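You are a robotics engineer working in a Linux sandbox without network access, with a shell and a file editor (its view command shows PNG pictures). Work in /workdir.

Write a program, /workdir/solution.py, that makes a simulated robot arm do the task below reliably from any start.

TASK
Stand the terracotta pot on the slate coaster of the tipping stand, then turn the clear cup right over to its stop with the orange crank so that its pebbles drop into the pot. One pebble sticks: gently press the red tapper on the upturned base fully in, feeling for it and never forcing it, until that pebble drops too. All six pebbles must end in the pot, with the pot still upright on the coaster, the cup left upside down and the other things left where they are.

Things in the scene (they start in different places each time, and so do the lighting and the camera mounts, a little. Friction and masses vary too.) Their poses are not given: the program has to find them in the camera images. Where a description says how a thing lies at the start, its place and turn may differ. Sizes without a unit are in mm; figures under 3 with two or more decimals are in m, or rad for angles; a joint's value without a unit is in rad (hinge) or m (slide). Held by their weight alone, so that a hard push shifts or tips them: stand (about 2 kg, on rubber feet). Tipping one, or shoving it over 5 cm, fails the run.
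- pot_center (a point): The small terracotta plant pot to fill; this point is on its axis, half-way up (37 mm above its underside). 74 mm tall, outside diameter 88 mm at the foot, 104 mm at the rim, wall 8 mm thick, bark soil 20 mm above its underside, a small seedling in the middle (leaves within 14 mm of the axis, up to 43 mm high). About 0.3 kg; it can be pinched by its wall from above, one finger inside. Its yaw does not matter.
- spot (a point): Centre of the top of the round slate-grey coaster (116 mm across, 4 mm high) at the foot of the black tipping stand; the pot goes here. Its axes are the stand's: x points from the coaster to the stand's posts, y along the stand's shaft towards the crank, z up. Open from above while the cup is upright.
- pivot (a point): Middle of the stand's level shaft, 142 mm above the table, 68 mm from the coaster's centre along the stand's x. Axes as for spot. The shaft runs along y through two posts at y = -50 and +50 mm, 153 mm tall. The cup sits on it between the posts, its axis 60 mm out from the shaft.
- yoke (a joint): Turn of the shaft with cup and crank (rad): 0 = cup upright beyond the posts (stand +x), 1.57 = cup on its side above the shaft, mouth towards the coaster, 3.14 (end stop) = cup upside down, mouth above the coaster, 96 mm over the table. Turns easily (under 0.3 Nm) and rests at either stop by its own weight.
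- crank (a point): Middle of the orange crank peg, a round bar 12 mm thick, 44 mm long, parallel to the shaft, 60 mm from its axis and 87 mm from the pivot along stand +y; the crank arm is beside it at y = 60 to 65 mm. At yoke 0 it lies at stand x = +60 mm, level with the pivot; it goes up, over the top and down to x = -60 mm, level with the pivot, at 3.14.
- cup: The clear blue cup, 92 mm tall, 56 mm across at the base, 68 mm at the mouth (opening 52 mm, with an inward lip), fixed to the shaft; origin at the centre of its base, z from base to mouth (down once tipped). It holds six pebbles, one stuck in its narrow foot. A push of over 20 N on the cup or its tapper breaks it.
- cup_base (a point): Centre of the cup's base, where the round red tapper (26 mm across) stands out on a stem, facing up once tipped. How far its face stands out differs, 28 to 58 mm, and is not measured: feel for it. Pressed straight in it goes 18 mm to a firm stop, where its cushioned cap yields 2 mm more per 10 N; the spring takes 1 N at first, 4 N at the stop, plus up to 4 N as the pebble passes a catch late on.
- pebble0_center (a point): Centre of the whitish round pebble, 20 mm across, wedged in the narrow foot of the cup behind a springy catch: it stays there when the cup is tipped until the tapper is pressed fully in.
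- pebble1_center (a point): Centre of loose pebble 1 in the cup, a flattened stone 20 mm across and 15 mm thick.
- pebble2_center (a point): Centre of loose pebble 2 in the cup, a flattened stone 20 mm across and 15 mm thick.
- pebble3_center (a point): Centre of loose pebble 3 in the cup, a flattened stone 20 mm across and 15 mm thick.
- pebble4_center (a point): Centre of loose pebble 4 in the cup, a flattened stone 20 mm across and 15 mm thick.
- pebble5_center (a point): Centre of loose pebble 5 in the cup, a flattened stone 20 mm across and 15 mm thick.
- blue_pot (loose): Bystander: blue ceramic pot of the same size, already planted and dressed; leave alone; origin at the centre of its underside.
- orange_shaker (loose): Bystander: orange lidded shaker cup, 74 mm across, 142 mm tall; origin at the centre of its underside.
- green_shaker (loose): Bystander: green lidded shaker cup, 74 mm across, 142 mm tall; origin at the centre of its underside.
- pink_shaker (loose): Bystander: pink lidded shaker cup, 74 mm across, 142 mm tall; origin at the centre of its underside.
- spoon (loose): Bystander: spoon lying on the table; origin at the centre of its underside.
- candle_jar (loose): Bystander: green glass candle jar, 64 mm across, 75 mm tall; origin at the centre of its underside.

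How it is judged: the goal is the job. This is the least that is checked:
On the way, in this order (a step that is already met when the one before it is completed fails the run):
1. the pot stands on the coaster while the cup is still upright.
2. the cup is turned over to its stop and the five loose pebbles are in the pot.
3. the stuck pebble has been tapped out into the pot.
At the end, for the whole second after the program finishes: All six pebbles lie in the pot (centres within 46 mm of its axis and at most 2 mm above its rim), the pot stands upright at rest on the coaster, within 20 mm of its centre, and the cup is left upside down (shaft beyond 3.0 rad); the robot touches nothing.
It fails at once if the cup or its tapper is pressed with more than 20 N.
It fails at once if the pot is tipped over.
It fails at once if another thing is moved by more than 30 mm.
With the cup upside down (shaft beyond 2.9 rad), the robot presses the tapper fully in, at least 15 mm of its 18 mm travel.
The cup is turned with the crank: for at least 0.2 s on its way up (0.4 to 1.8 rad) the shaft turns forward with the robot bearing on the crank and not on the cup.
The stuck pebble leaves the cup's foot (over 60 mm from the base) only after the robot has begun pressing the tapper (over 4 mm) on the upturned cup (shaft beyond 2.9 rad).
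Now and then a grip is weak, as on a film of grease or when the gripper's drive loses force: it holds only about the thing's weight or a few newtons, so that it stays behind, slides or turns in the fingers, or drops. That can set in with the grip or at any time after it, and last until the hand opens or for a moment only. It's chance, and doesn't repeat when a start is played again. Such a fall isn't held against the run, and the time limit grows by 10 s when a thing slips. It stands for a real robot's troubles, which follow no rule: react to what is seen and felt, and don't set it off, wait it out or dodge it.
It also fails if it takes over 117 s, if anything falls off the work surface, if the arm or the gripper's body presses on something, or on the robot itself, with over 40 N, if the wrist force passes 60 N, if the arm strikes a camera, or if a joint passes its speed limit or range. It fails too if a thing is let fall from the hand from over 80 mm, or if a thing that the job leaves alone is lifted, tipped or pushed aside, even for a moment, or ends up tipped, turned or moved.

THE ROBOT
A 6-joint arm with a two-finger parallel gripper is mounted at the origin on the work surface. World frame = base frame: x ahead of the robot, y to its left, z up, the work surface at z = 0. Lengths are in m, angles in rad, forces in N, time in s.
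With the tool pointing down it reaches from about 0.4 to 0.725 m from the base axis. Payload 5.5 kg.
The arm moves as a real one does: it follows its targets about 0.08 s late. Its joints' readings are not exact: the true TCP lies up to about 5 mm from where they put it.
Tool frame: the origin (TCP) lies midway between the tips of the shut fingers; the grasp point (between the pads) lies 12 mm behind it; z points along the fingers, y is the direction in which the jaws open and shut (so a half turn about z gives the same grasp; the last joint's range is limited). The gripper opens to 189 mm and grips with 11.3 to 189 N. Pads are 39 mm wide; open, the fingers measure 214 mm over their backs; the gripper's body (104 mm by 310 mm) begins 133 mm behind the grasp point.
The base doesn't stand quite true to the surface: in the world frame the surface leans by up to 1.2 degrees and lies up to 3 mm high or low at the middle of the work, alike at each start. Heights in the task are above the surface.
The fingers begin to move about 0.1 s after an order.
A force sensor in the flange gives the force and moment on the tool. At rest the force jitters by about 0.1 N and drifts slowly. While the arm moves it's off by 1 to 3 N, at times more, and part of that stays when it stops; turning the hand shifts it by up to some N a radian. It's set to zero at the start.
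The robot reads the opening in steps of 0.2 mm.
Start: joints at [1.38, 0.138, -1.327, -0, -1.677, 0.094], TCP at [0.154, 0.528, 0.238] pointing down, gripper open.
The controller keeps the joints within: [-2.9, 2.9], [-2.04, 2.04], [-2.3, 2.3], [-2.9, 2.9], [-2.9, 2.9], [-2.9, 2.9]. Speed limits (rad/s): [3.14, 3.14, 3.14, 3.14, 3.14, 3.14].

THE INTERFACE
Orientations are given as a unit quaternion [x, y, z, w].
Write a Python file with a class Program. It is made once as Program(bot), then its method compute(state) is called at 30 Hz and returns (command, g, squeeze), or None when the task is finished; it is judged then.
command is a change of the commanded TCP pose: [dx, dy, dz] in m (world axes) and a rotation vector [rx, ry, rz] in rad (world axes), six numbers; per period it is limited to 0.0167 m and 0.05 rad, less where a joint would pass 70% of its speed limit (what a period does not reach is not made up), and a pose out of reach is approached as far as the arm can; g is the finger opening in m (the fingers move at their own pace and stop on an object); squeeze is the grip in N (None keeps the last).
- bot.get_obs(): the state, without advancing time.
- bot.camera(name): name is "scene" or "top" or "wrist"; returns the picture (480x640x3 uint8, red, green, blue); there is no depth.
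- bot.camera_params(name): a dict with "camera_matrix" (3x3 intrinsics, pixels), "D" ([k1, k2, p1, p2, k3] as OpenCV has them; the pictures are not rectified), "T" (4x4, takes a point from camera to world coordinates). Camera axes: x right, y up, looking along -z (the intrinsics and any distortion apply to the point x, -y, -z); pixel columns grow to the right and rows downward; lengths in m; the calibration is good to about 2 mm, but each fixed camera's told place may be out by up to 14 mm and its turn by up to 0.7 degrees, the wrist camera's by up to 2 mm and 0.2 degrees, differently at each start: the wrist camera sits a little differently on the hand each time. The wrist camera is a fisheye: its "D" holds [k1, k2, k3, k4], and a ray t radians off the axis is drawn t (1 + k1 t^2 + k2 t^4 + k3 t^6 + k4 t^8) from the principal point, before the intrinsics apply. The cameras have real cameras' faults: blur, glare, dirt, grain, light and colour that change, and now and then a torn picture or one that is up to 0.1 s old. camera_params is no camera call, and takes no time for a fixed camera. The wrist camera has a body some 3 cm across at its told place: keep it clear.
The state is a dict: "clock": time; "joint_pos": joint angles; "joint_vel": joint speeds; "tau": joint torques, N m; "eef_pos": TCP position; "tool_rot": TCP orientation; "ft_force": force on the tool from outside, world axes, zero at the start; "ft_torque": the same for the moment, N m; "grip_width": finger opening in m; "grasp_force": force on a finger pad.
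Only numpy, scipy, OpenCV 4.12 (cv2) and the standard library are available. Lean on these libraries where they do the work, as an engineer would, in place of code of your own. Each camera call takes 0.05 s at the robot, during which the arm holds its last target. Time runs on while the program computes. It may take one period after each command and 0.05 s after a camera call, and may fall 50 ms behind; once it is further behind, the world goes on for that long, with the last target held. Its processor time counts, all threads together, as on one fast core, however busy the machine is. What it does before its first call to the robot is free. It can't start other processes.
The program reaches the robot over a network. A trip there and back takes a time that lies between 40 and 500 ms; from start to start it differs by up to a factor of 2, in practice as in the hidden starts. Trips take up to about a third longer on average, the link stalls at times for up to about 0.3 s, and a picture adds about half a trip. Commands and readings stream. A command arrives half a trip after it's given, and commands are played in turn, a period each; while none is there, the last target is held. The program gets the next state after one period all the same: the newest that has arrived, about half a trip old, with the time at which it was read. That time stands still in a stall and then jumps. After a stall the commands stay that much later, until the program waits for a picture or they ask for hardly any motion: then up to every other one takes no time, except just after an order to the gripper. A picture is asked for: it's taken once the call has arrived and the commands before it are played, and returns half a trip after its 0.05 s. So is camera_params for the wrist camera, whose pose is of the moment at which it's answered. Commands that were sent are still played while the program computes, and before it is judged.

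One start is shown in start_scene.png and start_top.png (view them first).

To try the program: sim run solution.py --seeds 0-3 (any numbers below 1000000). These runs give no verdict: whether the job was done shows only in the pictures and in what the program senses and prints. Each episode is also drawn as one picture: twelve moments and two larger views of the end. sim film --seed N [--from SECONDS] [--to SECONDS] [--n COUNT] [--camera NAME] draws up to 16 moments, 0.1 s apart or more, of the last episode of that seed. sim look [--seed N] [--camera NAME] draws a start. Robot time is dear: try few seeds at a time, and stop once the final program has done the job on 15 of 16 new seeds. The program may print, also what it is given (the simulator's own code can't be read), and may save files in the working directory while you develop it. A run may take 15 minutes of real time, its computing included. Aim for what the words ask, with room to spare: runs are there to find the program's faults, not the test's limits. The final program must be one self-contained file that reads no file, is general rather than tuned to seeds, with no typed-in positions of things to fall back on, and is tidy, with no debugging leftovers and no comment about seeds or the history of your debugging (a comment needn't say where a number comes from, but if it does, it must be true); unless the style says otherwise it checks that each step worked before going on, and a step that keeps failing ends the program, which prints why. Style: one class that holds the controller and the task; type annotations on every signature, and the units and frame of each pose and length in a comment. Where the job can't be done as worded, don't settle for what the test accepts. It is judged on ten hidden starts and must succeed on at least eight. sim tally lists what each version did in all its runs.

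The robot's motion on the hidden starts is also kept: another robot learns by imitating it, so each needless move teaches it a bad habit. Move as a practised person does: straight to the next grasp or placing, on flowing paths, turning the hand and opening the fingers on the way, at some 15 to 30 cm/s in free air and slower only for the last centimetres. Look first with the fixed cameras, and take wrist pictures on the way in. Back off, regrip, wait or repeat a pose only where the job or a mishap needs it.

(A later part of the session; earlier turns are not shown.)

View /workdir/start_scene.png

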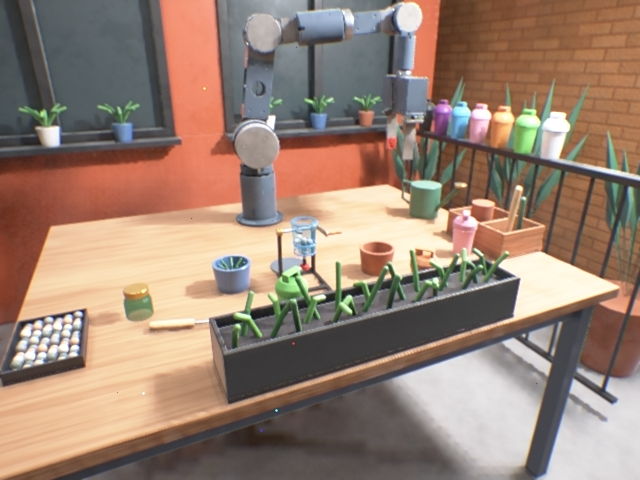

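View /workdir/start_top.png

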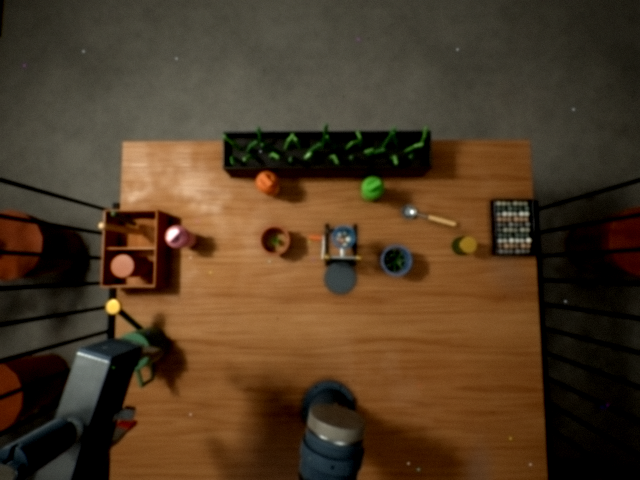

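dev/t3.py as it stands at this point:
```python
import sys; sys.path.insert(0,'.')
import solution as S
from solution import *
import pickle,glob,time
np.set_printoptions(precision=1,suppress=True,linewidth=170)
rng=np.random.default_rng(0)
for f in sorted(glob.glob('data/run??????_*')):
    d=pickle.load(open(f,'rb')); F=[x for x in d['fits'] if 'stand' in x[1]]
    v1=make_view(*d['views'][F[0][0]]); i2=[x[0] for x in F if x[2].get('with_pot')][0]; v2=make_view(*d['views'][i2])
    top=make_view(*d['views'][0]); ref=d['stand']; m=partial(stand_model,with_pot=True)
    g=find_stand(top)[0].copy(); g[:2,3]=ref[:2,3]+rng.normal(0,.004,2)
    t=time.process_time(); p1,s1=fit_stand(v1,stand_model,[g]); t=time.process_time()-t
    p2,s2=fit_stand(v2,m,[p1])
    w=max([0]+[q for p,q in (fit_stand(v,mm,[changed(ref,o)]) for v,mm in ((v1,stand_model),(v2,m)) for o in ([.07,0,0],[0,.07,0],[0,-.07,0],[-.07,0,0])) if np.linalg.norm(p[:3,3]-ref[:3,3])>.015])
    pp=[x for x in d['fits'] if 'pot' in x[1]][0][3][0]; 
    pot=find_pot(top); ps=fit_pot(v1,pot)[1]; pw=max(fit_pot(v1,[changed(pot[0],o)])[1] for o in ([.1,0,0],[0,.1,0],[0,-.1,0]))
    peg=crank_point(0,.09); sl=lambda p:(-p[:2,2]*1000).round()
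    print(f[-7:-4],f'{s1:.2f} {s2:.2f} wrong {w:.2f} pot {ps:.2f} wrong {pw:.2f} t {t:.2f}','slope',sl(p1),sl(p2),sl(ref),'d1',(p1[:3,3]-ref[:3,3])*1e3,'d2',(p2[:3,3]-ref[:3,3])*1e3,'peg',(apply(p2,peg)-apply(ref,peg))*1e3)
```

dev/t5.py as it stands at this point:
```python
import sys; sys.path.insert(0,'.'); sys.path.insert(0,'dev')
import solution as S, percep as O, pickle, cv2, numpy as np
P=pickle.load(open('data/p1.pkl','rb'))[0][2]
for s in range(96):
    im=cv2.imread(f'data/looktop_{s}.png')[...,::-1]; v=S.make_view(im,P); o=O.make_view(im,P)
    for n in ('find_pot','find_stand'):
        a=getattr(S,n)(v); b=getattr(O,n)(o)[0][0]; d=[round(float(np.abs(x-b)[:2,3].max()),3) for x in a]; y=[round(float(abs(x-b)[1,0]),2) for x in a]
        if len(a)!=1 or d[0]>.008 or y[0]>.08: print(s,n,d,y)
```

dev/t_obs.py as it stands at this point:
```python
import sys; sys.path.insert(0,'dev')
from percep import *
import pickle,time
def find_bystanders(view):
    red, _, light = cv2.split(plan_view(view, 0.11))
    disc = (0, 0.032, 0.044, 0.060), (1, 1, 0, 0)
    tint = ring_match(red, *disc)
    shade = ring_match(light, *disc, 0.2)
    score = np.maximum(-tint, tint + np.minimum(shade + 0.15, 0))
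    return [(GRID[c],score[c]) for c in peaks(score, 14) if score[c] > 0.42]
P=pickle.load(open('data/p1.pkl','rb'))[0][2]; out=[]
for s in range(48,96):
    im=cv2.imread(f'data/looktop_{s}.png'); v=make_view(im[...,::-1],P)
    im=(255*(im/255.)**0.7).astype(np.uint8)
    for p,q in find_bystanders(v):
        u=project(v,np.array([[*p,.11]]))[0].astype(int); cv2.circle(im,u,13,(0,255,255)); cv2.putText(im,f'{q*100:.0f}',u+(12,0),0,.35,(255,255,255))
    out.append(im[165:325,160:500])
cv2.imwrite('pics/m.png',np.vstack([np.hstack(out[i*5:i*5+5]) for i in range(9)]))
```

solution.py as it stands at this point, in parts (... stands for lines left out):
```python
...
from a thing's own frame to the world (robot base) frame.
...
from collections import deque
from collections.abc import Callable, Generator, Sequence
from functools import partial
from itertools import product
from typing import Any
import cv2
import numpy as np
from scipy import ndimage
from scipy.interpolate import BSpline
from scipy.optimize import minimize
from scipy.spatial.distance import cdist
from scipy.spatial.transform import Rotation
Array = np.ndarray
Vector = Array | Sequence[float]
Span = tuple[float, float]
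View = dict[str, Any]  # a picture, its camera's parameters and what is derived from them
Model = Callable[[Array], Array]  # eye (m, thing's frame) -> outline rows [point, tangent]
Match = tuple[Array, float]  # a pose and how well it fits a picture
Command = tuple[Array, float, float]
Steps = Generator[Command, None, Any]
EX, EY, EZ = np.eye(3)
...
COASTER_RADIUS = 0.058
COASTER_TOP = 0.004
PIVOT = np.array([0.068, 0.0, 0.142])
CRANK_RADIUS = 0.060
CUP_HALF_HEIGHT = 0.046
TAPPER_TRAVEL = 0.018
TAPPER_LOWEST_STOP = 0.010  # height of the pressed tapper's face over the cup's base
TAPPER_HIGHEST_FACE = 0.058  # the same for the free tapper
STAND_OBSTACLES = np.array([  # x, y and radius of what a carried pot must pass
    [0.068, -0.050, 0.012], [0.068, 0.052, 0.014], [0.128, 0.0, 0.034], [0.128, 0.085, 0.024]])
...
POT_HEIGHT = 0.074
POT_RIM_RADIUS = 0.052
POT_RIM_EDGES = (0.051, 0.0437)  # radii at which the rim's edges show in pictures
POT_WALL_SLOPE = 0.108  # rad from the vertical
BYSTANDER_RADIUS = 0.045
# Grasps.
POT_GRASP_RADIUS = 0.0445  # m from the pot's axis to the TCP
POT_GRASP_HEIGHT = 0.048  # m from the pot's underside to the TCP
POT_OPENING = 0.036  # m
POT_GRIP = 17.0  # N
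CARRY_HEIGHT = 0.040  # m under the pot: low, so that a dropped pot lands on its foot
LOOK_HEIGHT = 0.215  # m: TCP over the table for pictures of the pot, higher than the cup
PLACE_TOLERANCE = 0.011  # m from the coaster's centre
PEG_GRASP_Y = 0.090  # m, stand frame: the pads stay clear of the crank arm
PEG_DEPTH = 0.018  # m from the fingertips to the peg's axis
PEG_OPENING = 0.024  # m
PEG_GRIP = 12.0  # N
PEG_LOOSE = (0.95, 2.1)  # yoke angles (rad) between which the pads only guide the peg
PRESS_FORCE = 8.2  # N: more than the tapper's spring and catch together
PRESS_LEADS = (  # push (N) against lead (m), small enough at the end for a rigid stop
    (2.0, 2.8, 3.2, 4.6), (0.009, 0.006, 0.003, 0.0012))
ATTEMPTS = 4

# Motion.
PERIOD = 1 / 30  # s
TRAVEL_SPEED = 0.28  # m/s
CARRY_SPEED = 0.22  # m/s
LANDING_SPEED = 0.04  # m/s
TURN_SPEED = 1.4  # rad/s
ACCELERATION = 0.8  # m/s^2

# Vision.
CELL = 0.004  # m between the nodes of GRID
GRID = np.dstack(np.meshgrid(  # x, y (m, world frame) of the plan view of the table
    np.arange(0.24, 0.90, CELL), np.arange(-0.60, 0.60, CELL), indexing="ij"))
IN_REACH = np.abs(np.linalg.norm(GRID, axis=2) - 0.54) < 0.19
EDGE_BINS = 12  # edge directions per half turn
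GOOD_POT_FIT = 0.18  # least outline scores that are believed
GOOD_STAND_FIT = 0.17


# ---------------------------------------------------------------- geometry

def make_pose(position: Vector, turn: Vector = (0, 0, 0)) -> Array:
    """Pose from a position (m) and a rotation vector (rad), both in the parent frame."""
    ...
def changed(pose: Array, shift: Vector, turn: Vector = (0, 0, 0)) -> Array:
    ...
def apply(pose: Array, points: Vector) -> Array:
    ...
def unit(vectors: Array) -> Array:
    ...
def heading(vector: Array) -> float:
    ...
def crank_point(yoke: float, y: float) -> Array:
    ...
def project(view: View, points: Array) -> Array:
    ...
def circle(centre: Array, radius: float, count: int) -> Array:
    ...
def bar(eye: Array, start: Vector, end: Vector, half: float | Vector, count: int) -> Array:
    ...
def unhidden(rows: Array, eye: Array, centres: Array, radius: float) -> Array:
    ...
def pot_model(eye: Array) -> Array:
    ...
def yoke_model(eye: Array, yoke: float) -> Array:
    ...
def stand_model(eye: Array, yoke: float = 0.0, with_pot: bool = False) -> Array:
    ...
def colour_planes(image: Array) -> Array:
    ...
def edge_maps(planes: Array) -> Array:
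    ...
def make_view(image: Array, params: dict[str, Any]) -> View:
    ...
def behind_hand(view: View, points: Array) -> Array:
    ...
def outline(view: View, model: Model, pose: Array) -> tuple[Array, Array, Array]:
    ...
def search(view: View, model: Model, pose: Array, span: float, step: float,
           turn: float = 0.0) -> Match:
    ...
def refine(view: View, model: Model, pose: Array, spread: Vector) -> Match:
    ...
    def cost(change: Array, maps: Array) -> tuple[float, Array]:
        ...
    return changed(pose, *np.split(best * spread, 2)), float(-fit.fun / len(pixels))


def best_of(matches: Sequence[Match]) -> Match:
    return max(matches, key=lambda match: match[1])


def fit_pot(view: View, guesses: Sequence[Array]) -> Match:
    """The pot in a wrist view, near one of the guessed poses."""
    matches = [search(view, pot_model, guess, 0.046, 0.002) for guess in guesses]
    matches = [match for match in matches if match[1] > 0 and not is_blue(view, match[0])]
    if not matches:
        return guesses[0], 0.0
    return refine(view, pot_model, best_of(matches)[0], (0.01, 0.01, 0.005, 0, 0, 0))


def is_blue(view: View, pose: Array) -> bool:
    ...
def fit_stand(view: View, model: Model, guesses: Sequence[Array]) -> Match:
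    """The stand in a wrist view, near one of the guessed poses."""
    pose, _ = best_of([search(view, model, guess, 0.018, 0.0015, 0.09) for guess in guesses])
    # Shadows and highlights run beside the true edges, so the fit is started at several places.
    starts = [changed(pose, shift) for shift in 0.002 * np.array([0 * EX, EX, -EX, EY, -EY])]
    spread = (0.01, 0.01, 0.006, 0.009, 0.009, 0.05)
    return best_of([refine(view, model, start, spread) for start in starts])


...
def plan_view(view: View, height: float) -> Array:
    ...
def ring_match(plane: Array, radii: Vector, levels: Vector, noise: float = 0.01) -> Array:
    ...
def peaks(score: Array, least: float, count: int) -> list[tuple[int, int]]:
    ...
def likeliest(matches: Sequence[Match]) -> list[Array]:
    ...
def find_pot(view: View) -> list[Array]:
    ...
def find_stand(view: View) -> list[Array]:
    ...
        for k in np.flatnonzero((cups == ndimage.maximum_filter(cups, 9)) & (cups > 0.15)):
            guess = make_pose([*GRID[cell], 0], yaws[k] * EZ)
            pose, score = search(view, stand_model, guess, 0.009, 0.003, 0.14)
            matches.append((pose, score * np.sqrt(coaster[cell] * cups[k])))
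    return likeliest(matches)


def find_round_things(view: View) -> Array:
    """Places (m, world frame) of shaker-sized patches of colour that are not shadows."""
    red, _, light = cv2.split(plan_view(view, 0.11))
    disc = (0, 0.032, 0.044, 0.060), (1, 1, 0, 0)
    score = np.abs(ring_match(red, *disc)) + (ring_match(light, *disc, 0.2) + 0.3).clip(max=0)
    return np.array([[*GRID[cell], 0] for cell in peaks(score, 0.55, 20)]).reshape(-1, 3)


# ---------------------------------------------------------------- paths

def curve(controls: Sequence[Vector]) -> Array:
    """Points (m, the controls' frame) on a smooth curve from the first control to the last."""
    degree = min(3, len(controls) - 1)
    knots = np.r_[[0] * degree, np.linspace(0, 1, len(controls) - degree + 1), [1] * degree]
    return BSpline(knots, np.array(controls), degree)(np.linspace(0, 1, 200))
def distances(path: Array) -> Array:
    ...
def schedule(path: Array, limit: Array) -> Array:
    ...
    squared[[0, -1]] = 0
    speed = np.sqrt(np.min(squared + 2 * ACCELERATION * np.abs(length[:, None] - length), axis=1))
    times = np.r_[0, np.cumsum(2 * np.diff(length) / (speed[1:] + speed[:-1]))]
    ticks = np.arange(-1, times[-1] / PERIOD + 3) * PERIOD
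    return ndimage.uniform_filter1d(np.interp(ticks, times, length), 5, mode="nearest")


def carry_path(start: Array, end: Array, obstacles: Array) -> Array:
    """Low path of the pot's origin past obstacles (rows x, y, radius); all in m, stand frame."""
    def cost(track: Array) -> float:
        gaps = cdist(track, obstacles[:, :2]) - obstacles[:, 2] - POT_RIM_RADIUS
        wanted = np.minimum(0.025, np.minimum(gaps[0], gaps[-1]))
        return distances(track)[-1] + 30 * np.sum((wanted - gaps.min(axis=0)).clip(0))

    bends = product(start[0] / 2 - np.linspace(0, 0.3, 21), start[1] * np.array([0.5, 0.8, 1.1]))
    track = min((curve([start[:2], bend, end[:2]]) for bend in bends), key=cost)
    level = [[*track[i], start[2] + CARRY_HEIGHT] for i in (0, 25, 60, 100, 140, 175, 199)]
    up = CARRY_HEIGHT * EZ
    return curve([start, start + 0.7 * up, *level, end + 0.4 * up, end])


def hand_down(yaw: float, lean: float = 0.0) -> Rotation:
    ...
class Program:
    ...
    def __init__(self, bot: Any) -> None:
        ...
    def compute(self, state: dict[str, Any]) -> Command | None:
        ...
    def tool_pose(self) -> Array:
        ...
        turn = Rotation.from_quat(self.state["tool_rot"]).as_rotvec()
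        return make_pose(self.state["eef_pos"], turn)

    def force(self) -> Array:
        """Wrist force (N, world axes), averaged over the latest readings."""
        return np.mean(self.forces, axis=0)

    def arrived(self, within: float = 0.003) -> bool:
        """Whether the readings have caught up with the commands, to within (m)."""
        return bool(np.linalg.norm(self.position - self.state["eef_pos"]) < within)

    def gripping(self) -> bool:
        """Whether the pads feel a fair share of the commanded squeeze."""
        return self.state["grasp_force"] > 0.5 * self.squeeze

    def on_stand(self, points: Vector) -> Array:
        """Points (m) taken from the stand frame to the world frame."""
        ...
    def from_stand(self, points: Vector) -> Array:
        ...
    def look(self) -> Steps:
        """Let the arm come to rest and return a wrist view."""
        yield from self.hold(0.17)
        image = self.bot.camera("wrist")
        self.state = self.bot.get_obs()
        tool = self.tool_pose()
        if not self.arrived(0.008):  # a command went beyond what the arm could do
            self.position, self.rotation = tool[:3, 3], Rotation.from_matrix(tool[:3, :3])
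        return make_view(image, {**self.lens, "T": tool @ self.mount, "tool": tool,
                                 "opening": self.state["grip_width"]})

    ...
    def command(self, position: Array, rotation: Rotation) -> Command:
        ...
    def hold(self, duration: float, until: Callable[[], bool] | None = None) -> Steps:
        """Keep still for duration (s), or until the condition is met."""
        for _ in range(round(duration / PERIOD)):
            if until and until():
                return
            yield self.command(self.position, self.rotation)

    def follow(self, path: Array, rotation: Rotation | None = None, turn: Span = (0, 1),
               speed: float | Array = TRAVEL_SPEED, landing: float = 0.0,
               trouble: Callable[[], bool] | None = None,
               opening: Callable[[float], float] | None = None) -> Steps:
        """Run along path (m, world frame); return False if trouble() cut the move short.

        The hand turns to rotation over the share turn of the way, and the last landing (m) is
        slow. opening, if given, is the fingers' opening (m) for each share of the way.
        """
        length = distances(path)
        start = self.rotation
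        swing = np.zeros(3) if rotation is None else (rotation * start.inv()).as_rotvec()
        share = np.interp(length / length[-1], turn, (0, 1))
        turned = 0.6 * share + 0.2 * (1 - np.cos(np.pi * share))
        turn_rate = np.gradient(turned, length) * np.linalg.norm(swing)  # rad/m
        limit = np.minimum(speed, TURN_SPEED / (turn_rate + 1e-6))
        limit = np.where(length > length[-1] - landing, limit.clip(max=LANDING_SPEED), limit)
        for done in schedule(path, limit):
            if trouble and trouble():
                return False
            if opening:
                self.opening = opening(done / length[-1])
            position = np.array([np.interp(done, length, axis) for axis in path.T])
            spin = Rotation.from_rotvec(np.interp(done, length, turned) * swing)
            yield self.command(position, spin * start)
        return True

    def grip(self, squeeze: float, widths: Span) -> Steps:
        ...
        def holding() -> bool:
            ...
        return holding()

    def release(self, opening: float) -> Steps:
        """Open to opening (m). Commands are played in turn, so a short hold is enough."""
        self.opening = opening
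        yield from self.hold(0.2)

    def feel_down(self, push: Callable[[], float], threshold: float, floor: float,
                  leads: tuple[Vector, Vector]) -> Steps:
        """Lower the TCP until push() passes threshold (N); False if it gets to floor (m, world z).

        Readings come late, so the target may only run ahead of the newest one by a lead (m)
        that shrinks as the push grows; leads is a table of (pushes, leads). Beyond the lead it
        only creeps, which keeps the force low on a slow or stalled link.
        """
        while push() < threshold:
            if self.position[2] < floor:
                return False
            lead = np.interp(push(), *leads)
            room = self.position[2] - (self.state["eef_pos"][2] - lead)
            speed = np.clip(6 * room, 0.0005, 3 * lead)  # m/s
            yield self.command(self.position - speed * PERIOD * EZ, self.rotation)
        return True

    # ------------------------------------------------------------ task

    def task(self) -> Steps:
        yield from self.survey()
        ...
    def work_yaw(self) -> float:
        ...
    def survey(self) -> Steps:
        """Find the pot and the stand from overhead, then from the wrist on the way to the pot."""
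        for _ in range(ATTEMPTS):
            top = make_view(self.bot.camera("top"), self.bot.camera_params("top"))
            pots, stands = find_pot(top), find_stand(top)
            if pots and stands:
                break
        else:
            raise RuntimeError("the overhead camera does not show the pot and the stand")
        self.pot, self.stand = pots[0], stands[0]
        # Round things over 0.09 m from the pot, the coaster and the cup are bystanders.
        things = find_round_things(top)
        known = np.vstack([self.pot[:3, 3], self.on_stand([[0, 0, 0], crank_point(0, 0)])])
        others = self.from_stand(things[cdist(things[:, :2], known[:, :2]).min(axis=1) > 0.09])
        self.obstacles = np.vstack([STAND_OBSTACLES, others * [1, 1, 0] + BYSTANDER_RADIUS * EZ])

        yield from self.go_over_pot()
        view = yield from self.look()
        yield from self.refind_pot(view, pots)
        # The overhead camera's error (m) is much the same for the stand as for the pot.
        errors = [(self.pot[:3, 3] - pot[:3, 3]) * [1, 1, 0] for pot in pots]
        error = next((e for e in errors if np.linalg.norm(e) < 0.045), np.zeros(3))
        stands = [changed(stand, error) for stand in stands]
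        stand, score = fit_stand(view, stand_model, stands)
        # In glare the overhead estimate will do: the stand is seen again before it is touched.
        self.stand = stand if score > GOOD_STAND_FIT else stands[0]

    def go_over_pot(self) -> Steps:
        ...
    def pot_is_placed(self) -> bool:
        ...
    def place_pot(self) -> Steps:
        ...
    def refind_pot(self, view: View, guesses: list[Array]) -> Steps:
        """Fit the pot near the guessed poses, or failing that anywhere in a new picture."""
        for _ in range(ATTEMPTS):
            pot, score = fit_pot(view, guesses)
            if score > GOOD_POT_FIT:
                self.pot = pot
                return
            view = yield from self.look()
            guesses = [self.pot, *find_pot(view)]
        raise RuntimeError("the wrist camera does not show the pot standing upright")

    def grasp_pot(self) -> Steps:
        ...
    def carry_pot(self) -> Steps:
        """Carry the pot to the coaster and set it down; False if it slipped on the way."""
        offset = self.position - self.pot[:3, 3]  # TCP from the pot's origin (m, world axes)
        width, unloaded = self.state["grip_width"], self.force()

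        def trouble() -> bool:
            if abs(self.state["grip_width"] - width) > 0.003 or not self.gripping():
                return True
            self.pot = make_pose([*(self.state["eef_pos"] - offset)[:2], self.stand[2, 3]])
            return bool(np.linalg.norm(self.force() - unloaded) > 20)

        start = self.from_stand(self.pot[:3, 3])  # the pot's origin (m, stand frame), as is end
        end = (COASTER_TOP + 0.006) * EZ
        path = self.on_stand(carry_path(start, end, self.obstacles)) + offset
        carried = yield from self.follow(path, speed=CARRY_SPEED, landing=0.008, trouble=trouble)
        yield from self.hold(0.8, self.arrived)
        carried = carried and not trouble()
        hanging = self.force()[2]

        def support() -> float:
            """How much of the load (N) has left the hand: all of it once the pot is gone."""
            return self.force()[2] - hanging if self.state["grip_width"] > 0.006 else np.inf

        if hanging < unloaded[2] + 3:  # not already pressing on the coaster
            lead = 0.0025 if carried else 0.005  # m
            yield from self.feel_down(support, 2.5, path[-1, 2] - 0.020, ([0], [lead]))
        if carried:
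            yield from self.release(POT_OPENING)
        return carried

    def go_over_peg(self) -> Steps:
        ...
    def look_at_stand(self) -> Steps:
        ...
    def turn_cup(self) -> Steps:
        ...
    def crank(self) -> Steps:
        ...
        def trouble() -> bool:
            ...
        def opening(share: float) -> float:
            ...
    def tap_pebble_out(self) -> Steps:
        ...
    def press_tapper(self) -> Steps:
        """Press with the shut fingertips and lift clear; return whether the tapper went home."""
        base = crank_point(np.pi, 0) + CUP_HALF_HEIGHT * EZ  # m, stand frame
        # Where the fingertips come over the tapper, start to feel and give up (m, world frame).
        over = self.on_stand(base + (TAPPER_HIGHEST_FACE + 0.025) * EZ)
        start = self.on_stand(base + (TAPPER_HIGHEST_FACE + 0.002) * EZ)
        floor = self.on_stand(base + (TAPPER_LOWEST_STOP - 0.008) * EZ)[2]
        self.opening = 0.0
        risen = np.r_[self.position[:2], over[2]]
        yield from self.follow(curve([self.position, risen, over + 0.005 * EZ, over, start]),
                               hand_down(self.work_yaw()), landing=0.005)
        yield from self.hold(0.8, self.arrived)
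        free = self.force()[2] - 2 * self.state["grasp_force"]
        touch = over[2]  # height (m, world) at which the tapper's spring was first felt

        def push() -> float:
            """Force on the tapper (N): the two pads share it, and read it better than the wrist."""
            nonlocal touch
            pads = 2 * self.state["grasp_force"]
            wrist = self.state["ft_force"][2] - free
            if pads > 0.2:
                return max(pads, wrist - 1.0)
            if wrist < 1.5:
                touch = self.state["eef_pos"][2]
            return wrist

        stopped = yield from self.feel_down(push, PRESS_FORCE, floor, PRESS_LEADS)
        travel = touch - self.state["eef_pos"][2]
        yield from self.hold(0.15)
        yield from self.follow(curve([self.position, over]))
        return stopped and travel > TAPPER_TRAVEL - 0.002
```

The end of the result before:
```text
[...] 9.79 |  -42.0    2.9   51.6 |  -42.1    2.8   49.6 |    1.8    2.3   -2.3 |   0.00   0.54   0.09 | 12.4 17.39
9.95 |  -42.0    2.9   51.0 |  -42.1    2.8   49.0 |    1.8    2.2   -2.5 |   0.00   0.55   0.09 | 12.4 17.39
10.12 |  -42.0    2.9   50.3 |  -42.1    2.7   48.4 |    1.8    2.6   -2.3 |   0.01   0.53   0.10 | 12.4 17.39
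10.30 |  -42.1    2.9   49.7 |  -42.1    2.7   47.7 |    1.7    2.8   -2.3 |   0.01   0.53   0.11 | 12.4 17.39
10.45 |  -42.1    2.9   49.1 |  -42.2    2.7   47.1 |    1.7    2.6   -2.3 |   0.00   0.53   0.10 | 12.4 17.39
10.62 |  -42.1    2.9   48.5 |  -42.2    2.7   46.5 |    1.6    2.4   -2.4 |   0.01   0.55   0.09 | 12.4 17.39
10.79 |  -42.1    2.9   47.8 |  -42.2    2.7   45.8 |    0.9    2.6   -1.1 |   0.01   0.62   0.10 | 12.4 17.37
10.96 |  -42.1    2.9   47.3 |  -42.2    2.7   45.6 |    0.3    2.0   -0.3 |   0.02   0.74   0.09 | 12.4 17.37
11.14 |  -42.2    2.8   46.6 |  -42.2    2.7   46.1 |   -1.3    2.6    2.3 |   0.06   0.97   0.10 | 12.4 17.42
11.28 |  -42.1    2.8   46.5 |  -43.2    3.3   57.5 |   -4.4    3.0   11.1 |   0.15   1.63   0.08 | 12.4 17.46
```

```bash
cd /workdir; python3 - <<'E'
import pickle,glob,numpy as np
np.set_printoptions(precision=3,suppress=True,linewidth=200)
d=pickle.load(open('data/run218987_9d5.pkl','rb')); r=d['rows']
for x in r[(r[:,0]>3.3)&(r[:,0]<12)][::6]: print(round(x[0],2),x[1:4],x[4:7],x[15:])
for f in sorted(glob.glob('data/run??????_*')):
    d=pickle.load(open(f,'rb')); r=d['rows']; o=[]
    for im,p in d['views'][1:4]:
        t=p['tool'][:3,3]; k=np.linalg.norm(r[:,1:4]-t,axis=1); i=np.flatnonzero((np.diff(r[:,0])>.33)&(k[1:]<.006))
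        if len(i): o.append(np.round((t-r[i[0],4:7])*1e3,1))
    print(f[-7:-4],'q3',np.abs(r[r[:,0]<d['marks'][-1][0],17]).max().round(3),'q6',np.abs(r[:,20]).max().round(2),*o)
E
```

```text
3.31 [0.446 0.039 0.234] [ 0.452 -0.072  0.226] [ 0.202 -0.143 -1.617  0.    -1.666 -0.071]
3.53 [ 0.45  -0.024  0.231] [ 0.45  -0.128  0.223] [ 0.062 -0.137 -1.617  0.    -1.659 -0.098]
3.72 [ 0.448 -0.077  0.225] [ 0.444 -0.184  0.219] [-0.057 -0.12  -1.614  0.    -1.651 -0.128]
3.93 [ 0.445 -0.135  0.221] [ 0.438 -0.228  0.216] [-0.183 -0.092 -1.596  0.    -1.642 -0.168]
4.14 [ 0.439 -0.191  0.217] [ 0.436 -0.243  0.215] [-0.304 -0.055 -1.568  0.    -1.633 -0.214]
4.29 [ 0.434 -0.224  0.215] [ 0.435 -0.244  0.215] [-0.37  -0.029 -1.548  0.    -1.627 -0.244]
5.08 [ 0.435 -0.243  0.215] [ 0.435 -0.248  0.213] [-0.407 -0.007 -1.526  0.    -1.623 -0.262]
5.31 [ 0.436 -0.244  0.215] [ 0.434 -0.271  0.201] [-0.407 -0.007 -1.526  0.    -1.622 -0.262]
5.51 [ 0.435 -0.255  0.212] [ 0.433 -0.291  0.186] [-0.428 -0.    -1.526  0.001 -1.611 -0.209]
5.67 [ 0.437 -0.275  0.205] [ 0.433 -0.307  0.17 ] [-0.472  0.013 -1.526  0.01  -1.582 -0.06 ]
5.91 [ 0.436 -0.3    0.188] [ 0.433 -0.32   0.153] [-0.526  0.024 -1.548  0.023 -1.529  0.223]
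6.11 [ 0.436 -0.315  0.173] [ 0.434 -0.33   0.132] [-0.556  0.026 -1.576  0.03  -1.481  0.461]
6.3 [ 0.437 -0.326  0.155] [ 0.436 -0.338  0.105] [-0.576  0.027 -1.611  0.033 -1.429  0.707]
6.51 [ 0.439 -0.336  0.133] [ 0.439 -0.342  0.068] [-0.588  0.027 -1.656  0.033 -1.363  0.986]
6.68 [ 0.442 -0.34   0.109] [ 0.441 -0.343  0.048] [-0.59   0.033 -1.702  0.032 -1.297  1.226]
6.87 [ 0.445 -0.345  0.076] [ 0.442 -0.344  0.044] [-0.59   0.056 -1.747  0.027 -1.222  1.349]
7.08 [ 0.444 -0.345  0.051] [ 0.442 -0.344  0.044] [-0.59   0.078 -1.774  0.025 -1.179  1.352]
7.31 [ 0.442 -0.345  0.045] [ 0.442 -0.344  0.044] [-0.59   0.082 -1.782  0.024 -1.171  1.353]
7.48 [ 0.442 -0.344  0.045] [ 0.442 -0.344  0.044] [-0.588  0.082 -1.783  0.024 -1.17   1.353]
7.71 [ 0.442 -0.344  0.045] [ 0.442 -0.344  0.056] [-0.588  0.082 -1.783  0.023 -1.17   1.353]
7.86 [ 0.442 -0.344  0.045] [ 0.436 -0.339  0.078] [-0.588  0.082 -1.783  0.023 -1.17   1.353]
8.11 [ 0.437 -0.341  0.049] [ 0.408 -0.319  0.083] [-0.587  0.077 -1.778  0.023 -1.192  1.354]
8.3 [ 0.437 -0.34   0.071] [ 0.374 -0.29   0.084] [-0.587  0.051 -1.759  0.023 -1.23   1.355]
8.47 [ 0.426 -0.331  0.087] [ 0.343 -0.259  0.084] [-0.585 -0.013 -1.794  0.023 -1.246  1.358]
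8.72 [ 0.384 -0.297  0.089] [ 0.316 -0.225  0.084] [-0.573 -0.162 -1.929  0.021 -1.26   1.37 ]
8.86 [ 0.361 -0.276  0.089] [ 0.296 -0.186  0.084] [-0.559 -0.252 -2.005  0.02  -1.273  1.385]
9.1 [ 0.327 -0.235  0.089] [ 0.287 -0.143  0.084] [-0.513 -0.411 -2.126  0.015 -1.311  1.433]
9.29 [ 0.306 -0.199  0.089] [ 0.291 -0.099  0.084] [-0.444 -0.538 -2.21   0.007 -1.353  1.504]
9.51 [ 0.293 -0.153  0.089] [ 0.307 -0.058  0.084] [-0.314 -0.66  -2.281 -0.007 -1.404  1.635]
9.71 [ 0.299 -0.111  0.095] [ 0.332 -0.022  0.084] [-0.163 -0.69  -2.288 -0.02  -1.437  1.788]
9.89 [ 0.309 -0.072  0.094] [0.362 0.01  0.084] [-0.016 -0.685 -2.288 -0.034 -1.441  1.936]
9.98 [ 0.314 -0.056  0.091] [0.396 0.038 0.084] [ 0.044 -0.666 -2.283 -0.039 -1.436  1.996]
10.31 [ 0.358 -0.     0.091] [0.426 0.061 0.081] [ 0.215 -0.52  -2.201 -0.054 -1.381  2.172]
10.51 [0.389 0.027 0.091] [0.435 0.067 0.067] [ 0.274 -0.412 -2.13  -0.06  -1.348  2.234]
10.68 [0.418 0.05  0.09 ] [0.435 0.067 0.059] [ 0.311 -0.312 -2.059 -0.063 -1.32   2.273]
10.92 [0.439 0.064 0.079] [0.435 0.067 0.058] [ 0.329 -0.241 -2.025 -0.065 -1.281  2.294]
11.11 [0.443 0.066 0.071] [0.435 0.067 0.058] [ 0.33  -0.23  -2.033 -0.067 -1.257  2.297]
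11.31 [0.441 0.065 0.066] [0.435 0.067 0.058] [ 0.33  -0.227 -2.041 -0.067 -1.251  2.297]
11.52 [0.441 0.065 0.065] [0.435 0.067 0.058] [ 0.33  -0.227 -2.042 -0.067 -1.251  2.297]
11.7 [0.441 0.065 0.065] [0.435 0.067 0.058] [ 0.33  -0.227 -2.043 -0.067 -1.25   2.297]
11.92 [0.441 0.065 0.065] [0.435 0.067 0.058] [ 0.33  -0.227 -2.043 -0.067 -1.25   2.297]
dc1 q3 2.082 q6 1.65 [-0.3  0.7  0.3] [-0.1 -0.5  0.6] [-0.3  0.7 -0.3]
1ee q3 2.205 q6 2.2 [-0.1  0.2  0.5] [-0.1  0.1  0.5] [-0.4  0.5 -0.3]
f48 q3 2.014 q6 2.77 [-0.   0.3  0.7] [-0.2  0.8  0.5] [-0.1  0.5 -0. ]
27b q3 2.052 q6 2.55 [0.  0.2 0.7] [-0.3  0.7  0.6] [-0.2  0.1 -0.2]
d70 q3 1.876 q6 2.46 [-0.2  0.6  1.2] [-0.3  0.2  0.6] [-0.2  0.  -0.3]
e55 q3 2.087 q6 1.86 [-0.5  0.4  0.4] [-0.3  0.3  0.5] [-0.2  0.8 -0.4]
520 q3 2.012 q6 2.31 [-0.3  0.4  0.3] [0.1 0.3 0.4] [-0.1  0.2  0.6]
c72 q3 2.131 q6 2.21 [-0.1  0.5  0.7] [-0.4  0.4  0.4] [-0.2  0.5 -0.3]
9da q3 2.182 q6 1.63 [0.2 0.6 1. ] [ 0.1 -0.5  0.6] [-0.1  0.2 -0.2]
bcc q3 1.911 q6 2.4 [-0.1  0.4  0.8] [-0.2  0.   0.4] [-0.4  0.3  0.5]
955 q3 2.009 q6 2.48 [-0.2  0.5  0.7] [-0.1  0.1  0.3] [-0.1  0.3  0.5]
a1d q3 2.139 q6 1.74 [-0.5  0.4  0.4] [-0.5 -0.3  0.6] [0.1 0.  1.3]
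622 q3 2.069 q6 2.21 [-0.1  0.4  0.8] [-0.3  0.  -0.3] [-0.3  0.3  0.1]
f09 q3 2.094 q6 2.41 [0.1 0.3 0.7] [-0.2  1.1  1.3] [-0.1  0.3  0. ]
d06 q3 2.115 q6 2.55 [-0.2  0.4  0.6] [-0.3  0.6  0.5] [-0.3  1.  -0.4]
db3 q3 2.036 q6 2.55 [-0.1  0.4  0.6] [-0.1  0.5  0.6] [-0.1  0.1 -0.1]
a26 q3 1.993 q6 1.96 [-0.4  0.7  0.3] [-0.3  0.2  0.7] [-0.3  0.5 -0.3]
24f q3 2.108 q6 2.5 [-0.1  0.5  0.8] [-0.2  0.3  0.5] [-0.1  0.4 -0.2]
957 q3 2.254 q6 1.7 [0.3 0.7 1. ] [-0.2  0.1  0.8] [-0.1  0.1 -0.1]
888 q3 2.067 q6 2.16 [-0.1  0.5  1. ] [-0.5  0.3  0.3] [-0.1  0.4 -0.2]
db3 q3 2.036 q6 2.55 [-0.1  0.3  0.6] [-0.1  0.4  0.6] [-0.1  0.2 -0.2]
9d5 q3 2.288 q6 2.33 [-0.4  0.5  0.4] [0.  0.  0.1] [ 0.  -0.2 -0.6]
```

```bash
cd /workdir; cat > dev/t6.py <<'E'
import sys; sys.path.insert(0,'.')
import solution as S
from solution import *
import pickle,glob
SIG=[.7]
def cp(image):
    r, g, b = cv2.split(cv2.GaussianBlur(image.astype(np.float32), (0, 0), SIG[0]))
    total = r + g + b
    total += 15 + 0.15 * np.median(total[::8, ::8])
    return cv2.merge([(r - g) / total, (b - (r + g) / 2) / total, np.log(total)])
S.colour_planes=cp
def noise(im):
    im=im[100:300,160:480].astype(np.float32); return np.median(np.abs(cv2.Laplacian(im,-1)))/(np.median(im)+10)
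for f in sorted(glob.glob('data/run??????_*')):
    d=pickle.load(open(f,'rb')); print(f[-7:-4],[round(float(noise(v[0])),2) for v in d['views'][:4]],end=' ')
    if f[-7:-4] in('9d5','520','957','a1d','f48','955'):
        F=[x for x in d['fits'] if 'stand' in x[1]]
        for sg in (.7,1.0,1.3,1.7):
            SIG[0]=sg; o=[]
            for i,_,kw,(p,_s) in F[:3]:
                v=make_view(*d['views'][i]); m=partial(stand_model,**kw); q,s=fit_stand(v,m,[p]); w=np.median([search(v,m,changed(p,o),.018,.003,.09)[1] for o in ([.07,0,0],[0,.07,0],[0,-.07,0],[-.07,0,0])])
                o.append(f'{s:.2f}/{w:.2f} d{np.linalg.norm(apply(q,PIVOT)-apply(p,PIVOT))*1e3:.1f}')
            i,_,_,(p,_s)=d['fits'][0]; o.append(round(fit_pot(make_view(*d['views'][i]),[p])[1],2))
            print('\n   ',sg,o,end='')
    print()
E
OMP_NUM_THREADS=1 python3 dev/t6.py
```

```text
dc1 [0.07, 0.15, 0.17, 0.15] 
1ee [0.07, 0.03, 0.03, 0.02] 
f48 [0.05, 0.0, 0.01, 0.0] 
    0.7 ['0.33/0.11 d0.6', '0.30/0.10 d1.8', '0.21/0.14 d0.2', 0.24]
    1.0 ['0.34/0.11 d0.4', '0.31/0.10 d1.7', '0.21/0.15 d0.3', 0.26]
    1.3 ['0.33/0.11 d1.1', '0.31/0.11 d1.4', '0.21/0.15 d0.6', 0.28]
    1.7 ['0.32/0.12 d1.0', '0.30/0.11 d2.3', '0.20/0.15 d1.4', 0.3]
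27b [0.06, 0.06, 0.08, 0.06] 
d70 [0.07, 0.1, 0.1, 0.09] 
e55 [0.05, 0.04, 0.03, 0.03] 
520 [0.12, 0.07, 0.08, 0.07] 
    0.7 ['0.19/0.08 d0.4', '0.24/0.10 d0.2', '0.28/0.10 d0.3', 0.38]
    1.0 ['0.20/0.09 d1.1', '0.25/0.10 d0.9', '0.29/0.11 d0.7', 0.39]
    1.3 ['0.20/0.09 d1.9', '0.25/0.10 d1.4', '0.30/0.11 d0.5', 0.4]
    1.7 ['0.20/0.10 d2.7', '0.25/0.11 d2.0', '0.30/0.11 d1.5', 0.4]
c72 [0.05, 0.05, 0.03, 0.03] 
9da [0.04, 0.02, 0.02, 0.01] 
bcc [0.05, 0.04, 0.04, 0.05] 
955 [0.03, 0.13, 0.13, 0.12] 
    0.7 ['0.41/0.15 d0.1', '0.37/0.15 d0.1', '0.40/0.16 d0.4', 0.39]
    1.0 ['0.41/0.15 d0.3', '0.36/0.15 d0.1', '0.40/0.16 d0.4', 0.39]
    1.3 ['0.40/0.15 d0.9', '0.36/0.14 d1.4', '0.39/0.16 d1.3', 0.39]
    1.7 ['0.39/0.14 d2.8', '0.35/0.14 d2.5', '0.39/0.15 d2.4', 0.38]
a1d [0.06, 0.09, 0.05, 0.07] 
    0.7 ['0.37/0.13 d0.8', '0.24/0.10 d0.0', '0.27/0.10 d0.1', 0.36]
    1.0 ['0.38/0.13 d1.3', '0.25/0.10 d0.2', '0.28/0.11 d0.0', 0.36]
    1.3 ['0.38/0.13 d1.5', '0.25/0.11 d0.3', '0.28/0.11 d0.2', 0.35]
    1.7 ['0.36/0.13 d1.4', '0.25/0.11 d1.5', '0.27/0.11 d0.2', 0.33]
622 [0.05, 0.03, 0.01, 0.02] 
f09 [0.17, 0.03, 0.03, 0.03] 
d06 [0.01, 0.03, 0.04, 0.03] 
db3 [0.02, 0.07, 0.08, 0.07] 
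a26 [0.04, 0.14, 0.14, 0.12] 
24f [0.17, 0.01, 0.03, 0.02] 
957 [0.11, 0.03, 0.02, 0.03] 
    0.7 ['0.35/0.11 d0.1', '0.23/0.10 d1.1', '0.36/0.14 d0.1', 0.45]
    1.0 ['0.34/0.11 d0.1', '0.22/0.10 d0.8', '0.35/0.15 d0.1', 0.44]
    1.3 ['0.33/0.11 d0.9', '0.21/0.10 d1.3', '0.34/0.14 d0.2', 0.42]
    1.7 ['0.31/0.11 d1.3', '0.20/0.09 d1.2', '0.33/0.14 d1.1', 0.39]
888 [0.06, 0.02, 0.02, 0.02] 
db3 [0.02, 0.07, 0.08, 0.07] 
9d5 [0.13, 0.18, 0.17, 0.11] 
    0.7 ['0.15/0.06 d0.8', '0.18/0.06 d0.2', '0.16/0.07 d2.9', 0.19]
    1.0 ['0.16/0.07 d0.2', '0.19/0.07 d0.3', '0.17/0.08 d1.2', 0.21]
    1.3 ['0.17/0.07 d1.2', '0.20/0.07 d0.7', '0.18/0.08 d1.6', 0.21]
    1.7 ['0.17/0.08 d1.1', '0.21/0.08 d0.3', '0.18/0.09 d2.6', 0.21]
```

```bash
cd /workdir; python3 - <<'E'
s=open('solution.py').read()
def rep(a,b):
    global s
    assert s.count(a)==1,a
    s=s.replace(a,b)
def between(a,b,new):
    global s
    i=s.index(a); j=s.index(b,i) if b else len(s); s=s[:i]+new+s[j:]
rep("GOOD_POT_FIT = 0.18  # least outline scores that are believed\nGOOD_STAND_FIT = 0.17","GOOD_FIT = 3.0  # an outline is believed if it stands out this many times from its surroundings")
s=s.replace("GOOD_POT_FIT","GOOD_FIT").replace("GOOD_STAND_FIT","GOOD_FIT")
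rep("""def fit_pot(view""",'''def against_clutter(view: View, model: Model, match: Match) -> Match:
    """The match, scored as a multiple of the edge evidence around it, which grain and glare set."""
    pose, score = match
    pixels = outline(view, model, pose)[0].astype(int)
    if len(pixels) < 30:
        return pose, 0.0
    (left, top), (right, bottom) = (pixels.min(axis=0) - 20).clip(0), pixels.max(axis=0) + 20
    return pose, score / float(view["edges"][:, top:bottom, left:right].mean() + 1e-6)


def fit_pot(view''')
rep("""    return refine(view, pot_model, best_of(matches)[0], (0.01, 0.01, 0.005, 0, 0, 0))""",
"""    match = refine(view, pot_model, best_of(matches)[0], (0.01, 0.01, 0.005, 0, 0, 0))
    return against_clutter(view, pot_model, match)""")
rep("""    return best_of([refine(view, model, start, spread) for start in starts])""",
"""    match = best_of([refine(view, model, start, spread) for start in starts])
    return against_clutter(view, model, match)""")
between("def find_round_things","# ----",'''def find_round_things(view: View) -> Array:
    """Places (m, world frame) of shaker-sized patches of colour too bright to be shadows."""
    red, _, light = cv2.split(plan_view(view, 0.11))
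    score = np.abs(ring_match(red, (0, 0.032, 0.044, 0.060), (1, 1, 0, 0)))
    lit = cv2.blur(light, (11, 11)) > cv2.blur(light, (51, 51)) - 0.3
    cells = [cell for cell in peaks(score, 0.55, 30) if lit[cell]]
    return np.array([[*GRID[cell], 0] for cell in cells]).reshape(-1, 3)


''')
between("def carry_path","    bends =",'''def carry_path(start: Array, end: Array, obstacles: Array, base: Array) -> Array:
    """Low path of the pot's origin past obstacles (rows x, y, radius), out of the arm's dead zone.

    base is where the robot stands. All is in m, in the stand frame.
    """
    def cost(track: Array) -> float:
        gaps = cdist(track, obstacles[:, :2]) - obstacles[:, 2] - POT_RIM_RADIUS
        wanted = np.minimum(0.025, np.minimum(gaps[0], gaps[-1]))
        crowding = np.sum((wanted - gaps.min(axis=0)).clip(0))
        reach = np.linalg.norm(track - base[:2], axis=1)
        too_near = max(min(NEAREST_REACH, reach[0], reach[-1]) - reach.min(), 0)
        return distances(track)[-1] + 30 * crowding + 300 * too_near

''')
rep("PLACE_TOLERANCE =","NEAREST_REACH = 0.405  # m from the robot's base to the axis of the carried pot\nPLACE_TOLERANCE =")
rep("""        path = self.on_stand(carry_path(start, end, self.obstacles)) + offset
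""","""        track = carry_path(start, end, self.obstacles, self.from_stand(np.zeros(3)))
        path = self.on_stand(track) + offset
""")
between("    def arrived(self","    def gripping",'''    def arrived(self) -> bool:
        """Whether the readings have caught up with the commands."""
        return bool(np.linalg.norm(self.position - self.state["eef_pos"]) < 0.003)

''')
between("        tool = self.tool_pose()\n        if not","        return make_view","        self.resync()\n        tool = self.tool_pose()\n")
rep("""    def follow(self""",'''    def resync(self) -> None:
        """At rest, take the measured pose as the commanded one if the arm fell short of it."""
        if not self.arrived():
            self.position = np.array(self.state["eef_pos"])
            self.rotation = Rotation.from_quat(self.state["tool_rot"])

    def settle(self) -> Steps:
        """Wait for the readings of the last move's end."""
        yield from self.hold(1.5, self.arrived)
        self.resync()

    def follow(self''')
s=s.replace("yield from self.hold(0.8, self.arrived)","yield from self.settle()")
between("    def feel_down","    # -------",'''    def feel_down(self, push: Callable[[], float], threshold: float, floor: float,
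                  lead: Callable[[], float]) -> Steps:
        """Lower the TCP until push() passes threshold (N); False if it gets to floor (m, world z).

        Readings come late, so the target may only run ahead of the newest one by lead() (m).
        Beyond that it only creeps, which keeps the force low on a slow or stalled link.
        """
        while push() < threshold:
            if self.position[2] < floor:
                return False
            room = self.position[2] - (self.state["eef_pos"][2] - lead())
            speed = np.clip(6 * room, 0.0005, 3 * lead())  # m/s
            yield self.command(self.position - speed * PERIOD * EZ, self.rotation)
        return True

''')
rep("""            lead = 0.0025 if carried else 0.005  # m
            yield from self.feel_down(support, 2.5, path[-1, 2] - 0.020, ([0], [lead]))""",
"""            yield from self.feel_down(support, 2.5, path[-1, 2] - 0.020,
                                      lambda: 0.0028 if carried else 0.005)""")
rep("""PRESS_LEADS = (  # push (N) against lead (m), small enough at the end for a rigid stop
    (2.0, 2.8, 3.2, 4.6), (0.009, 0.006, 0.003, 0.0012))""","""RIGID_LEAD = 0.0011  # m that a target may lie inside something rigid on the cup""")
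rep("""        stopped = yield from self.feel_down(push, PRESS_FORCE, floor, PRESS_LEADS)""",
'''        def lead() -> float:
            """Safe lead (m): less as the spring tightens, least where a short tapper can bottom."""
            bottom = min(touch - 0.0155, self.on_stand(base + 0.014 * EZ)[2])  # m, world z
            spring = np.interp(push(), (2.0, 2.8, 3.2, 4.6), (0.009, 0.006, 0.003, RIGID_LEAD))
            return float(np.clip(self.state["eef_pos"][2] - bottom, RIGID_LEAD, spring))

        stopped = yield from self.feel_down(push, PRESS_FORCE, floor, lead)''')
open('solution.py','w').write(s)
E
awk 'length>100' solution.py; OMP_NUM_THREADS=1 python3 dev/t3.py | cut -c1-52
cat > dev/t7.py <<'E'
import sys; sys.path.insert(0,'.')
from solution import *
import pickle,glob
P=pickle.load(open('data/p1.pkl','rb'))[0][2]
V=[(s,cv2.imread(f'data/looktop_{s}.png')[...,::-1],P) for s in range(96)]+[(f[-7:-4],*pickle.load(open(f,'rb'))['views'][0]) for f in glob.glob('data/run??????_*')]
out=[]
for s,im,p in V:
    v=make_view(im,p); st=find_stand(v)[0]; pot=find_pot(v)[0]; I=np.linalg.inv(st); th=find_round_things(v)
    known=np.vstack([pot[:3,3],apply(st,[[0,0,0],crank_point(0,0)])]); th=th[cdist(th[:,:2],known[:,:2]).min(1)>.09]
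    obs=np.vstack([STAND_OBSTACLES,apply(I,th)*[1,1,0]+.045*EZ]); a=apply(I,pot[:3,3]); b=apply(I,np.zeros(3))
    p1=carry_path(a,.01*EZ,obs,b); p0=carry_path(a,.01*EZ,STAND_OBSTACLES,b)
    g=(cdist(p1[:,:2],STAND_OBSTACLES[:,:2])-STAND_OBSTACLES[:,2]-.052).min()
    if np.abs(p1-p0).max()>.004 or g<.015 or s in(49,71,9,87,'9d5'):
        print(s,round(distances(p1)[-1]-distances(p0)[-1],3),'gap',g.round(3),'rmin',np.linalg.norm(p1-b,axis=1).min().round(3))
        im=(255*(im[...,::-1]/255.)**.6).astype(np.uint8)
        cv2.polylines(im,[project(v,apply(st,p1)).astype(np.int32)],False,(0,255,0))
        for u in project(v,th+.11*EZ).astype(int): cv2.circle(im,u,13,(0,255,255))
        cv2.putText(im,str(s),(165,180),0,.5,(255,255,255)); out.append(im[165:325,160:500])
out+=[out[0]*0]*(-len(out)%4); cv2.imwrite('pics/m.png',np.vstack([np.hstack(out[i:i+4]) for i in range(0,len(out),4)]))
E
python3 dev/t7.py
```

View /workdir/pics/m.png

```text
dc1 5.25 3.92 wrong 2.11 pot 4.52 wrong 2.03 t 0.22 
1ee 4.05 3.65 wrong 2.27 pot 5.32 wrong 3.43 t 0.18 
f48 4.15 4.11 wrong 2.94 pot 6.23 wrong 3.28 t 0.15 
27b 5.33 4.00 wrong 2.25 pot 5.69 wrong 2.44 t 0.15 
d70 5.41 4.14 wrong 2.46 pot 5.41 wrong 2.33 t 0.21 
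e55 4.32 3.95 wrong 2.30 pot 3.94 wrong 3.52 t 0.16 
520 3.54 3.93 wrong 2.12 pot 5.86 wrong 2.18 t 0.14 
c72 4.74 3.84 wrong 2.31 pot 4.22 wrong 1.94 t 0.15 
9da 4.58 4.00 wrong 2.27 pot 4.94 wrong 2.42 t 0.20 
bcc 5.20 4.15 wrong 2.34 pot 5.32 wrong 2.30 t 0.18 
955 4.51 3.91 wrong 2.09 pot 4.12 wrong 1.73 t 0.18 
a1d 4.57 3.92 wrong 2.10 pot 4.92 wrong 1.83 t 0.20 
622 4.55 4.62 wrong 2.50 pot 4.26 wrong 1.94 t 0.17 
f09 4.89 4.01 wrong 2.76 pot 4.57 wrong 2.18 t 0.15 
d06 4.27 4.43 wrong 1.89 pot 4.99 wrong 2.52 t 0.17 
db3 4.76 3.96 wrong 2.14 pot 4.74 wrong 2.43 t 0.19 
a26 4.72 3.74 wrong 2.44 pot 4.49 wrong 2.20 t 0.18 
24f 4.71 3.62 wrong 2.22 pot 4.72 wrong 1.69 t 0.17 
957 4.18 3.56 wrong 1.89 pot 4.65 wrong 1.81 t 0.25 
888 4.28 4.05 wrong 2.46 pot 4.10 wrong 2.13 t 0.21 
db3 4.75 4.01 wrong 2.38 pot 4.74 wrong 2.42 t 0.18 
9d5 3.94 3.74 wrong 2.30 pot 3.95 wrong 1.86 t 0.19 
9 0.0 gap 0.019 rmin 0.42
38 0.0 gap 0.012 rmin 0.414
45 0.018 gap 0.016 rmin 0.439
47 -0.032 gap -0.02 rmin 0.482
49 0.026 gap 0.019 rmin 0.458
60 0.0 gap 0.014 rmin 0.412
61 -0.005 gap 0.019 rmin 0.522
67 -0.011 gap 0.017 rmin 0.451
71 0.0 gap 0.02 rmin 0.53
80 0.0 gap 0.014 rmin 0.46
87 0.0 gap 0.019 rmin 0.413
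9d5 -0.031 gap -0.02 rmin 0.473
888 0.013 gap 0.02 rmin 0.463
24f -0.011 gap 0.017 rmin 0.461
```

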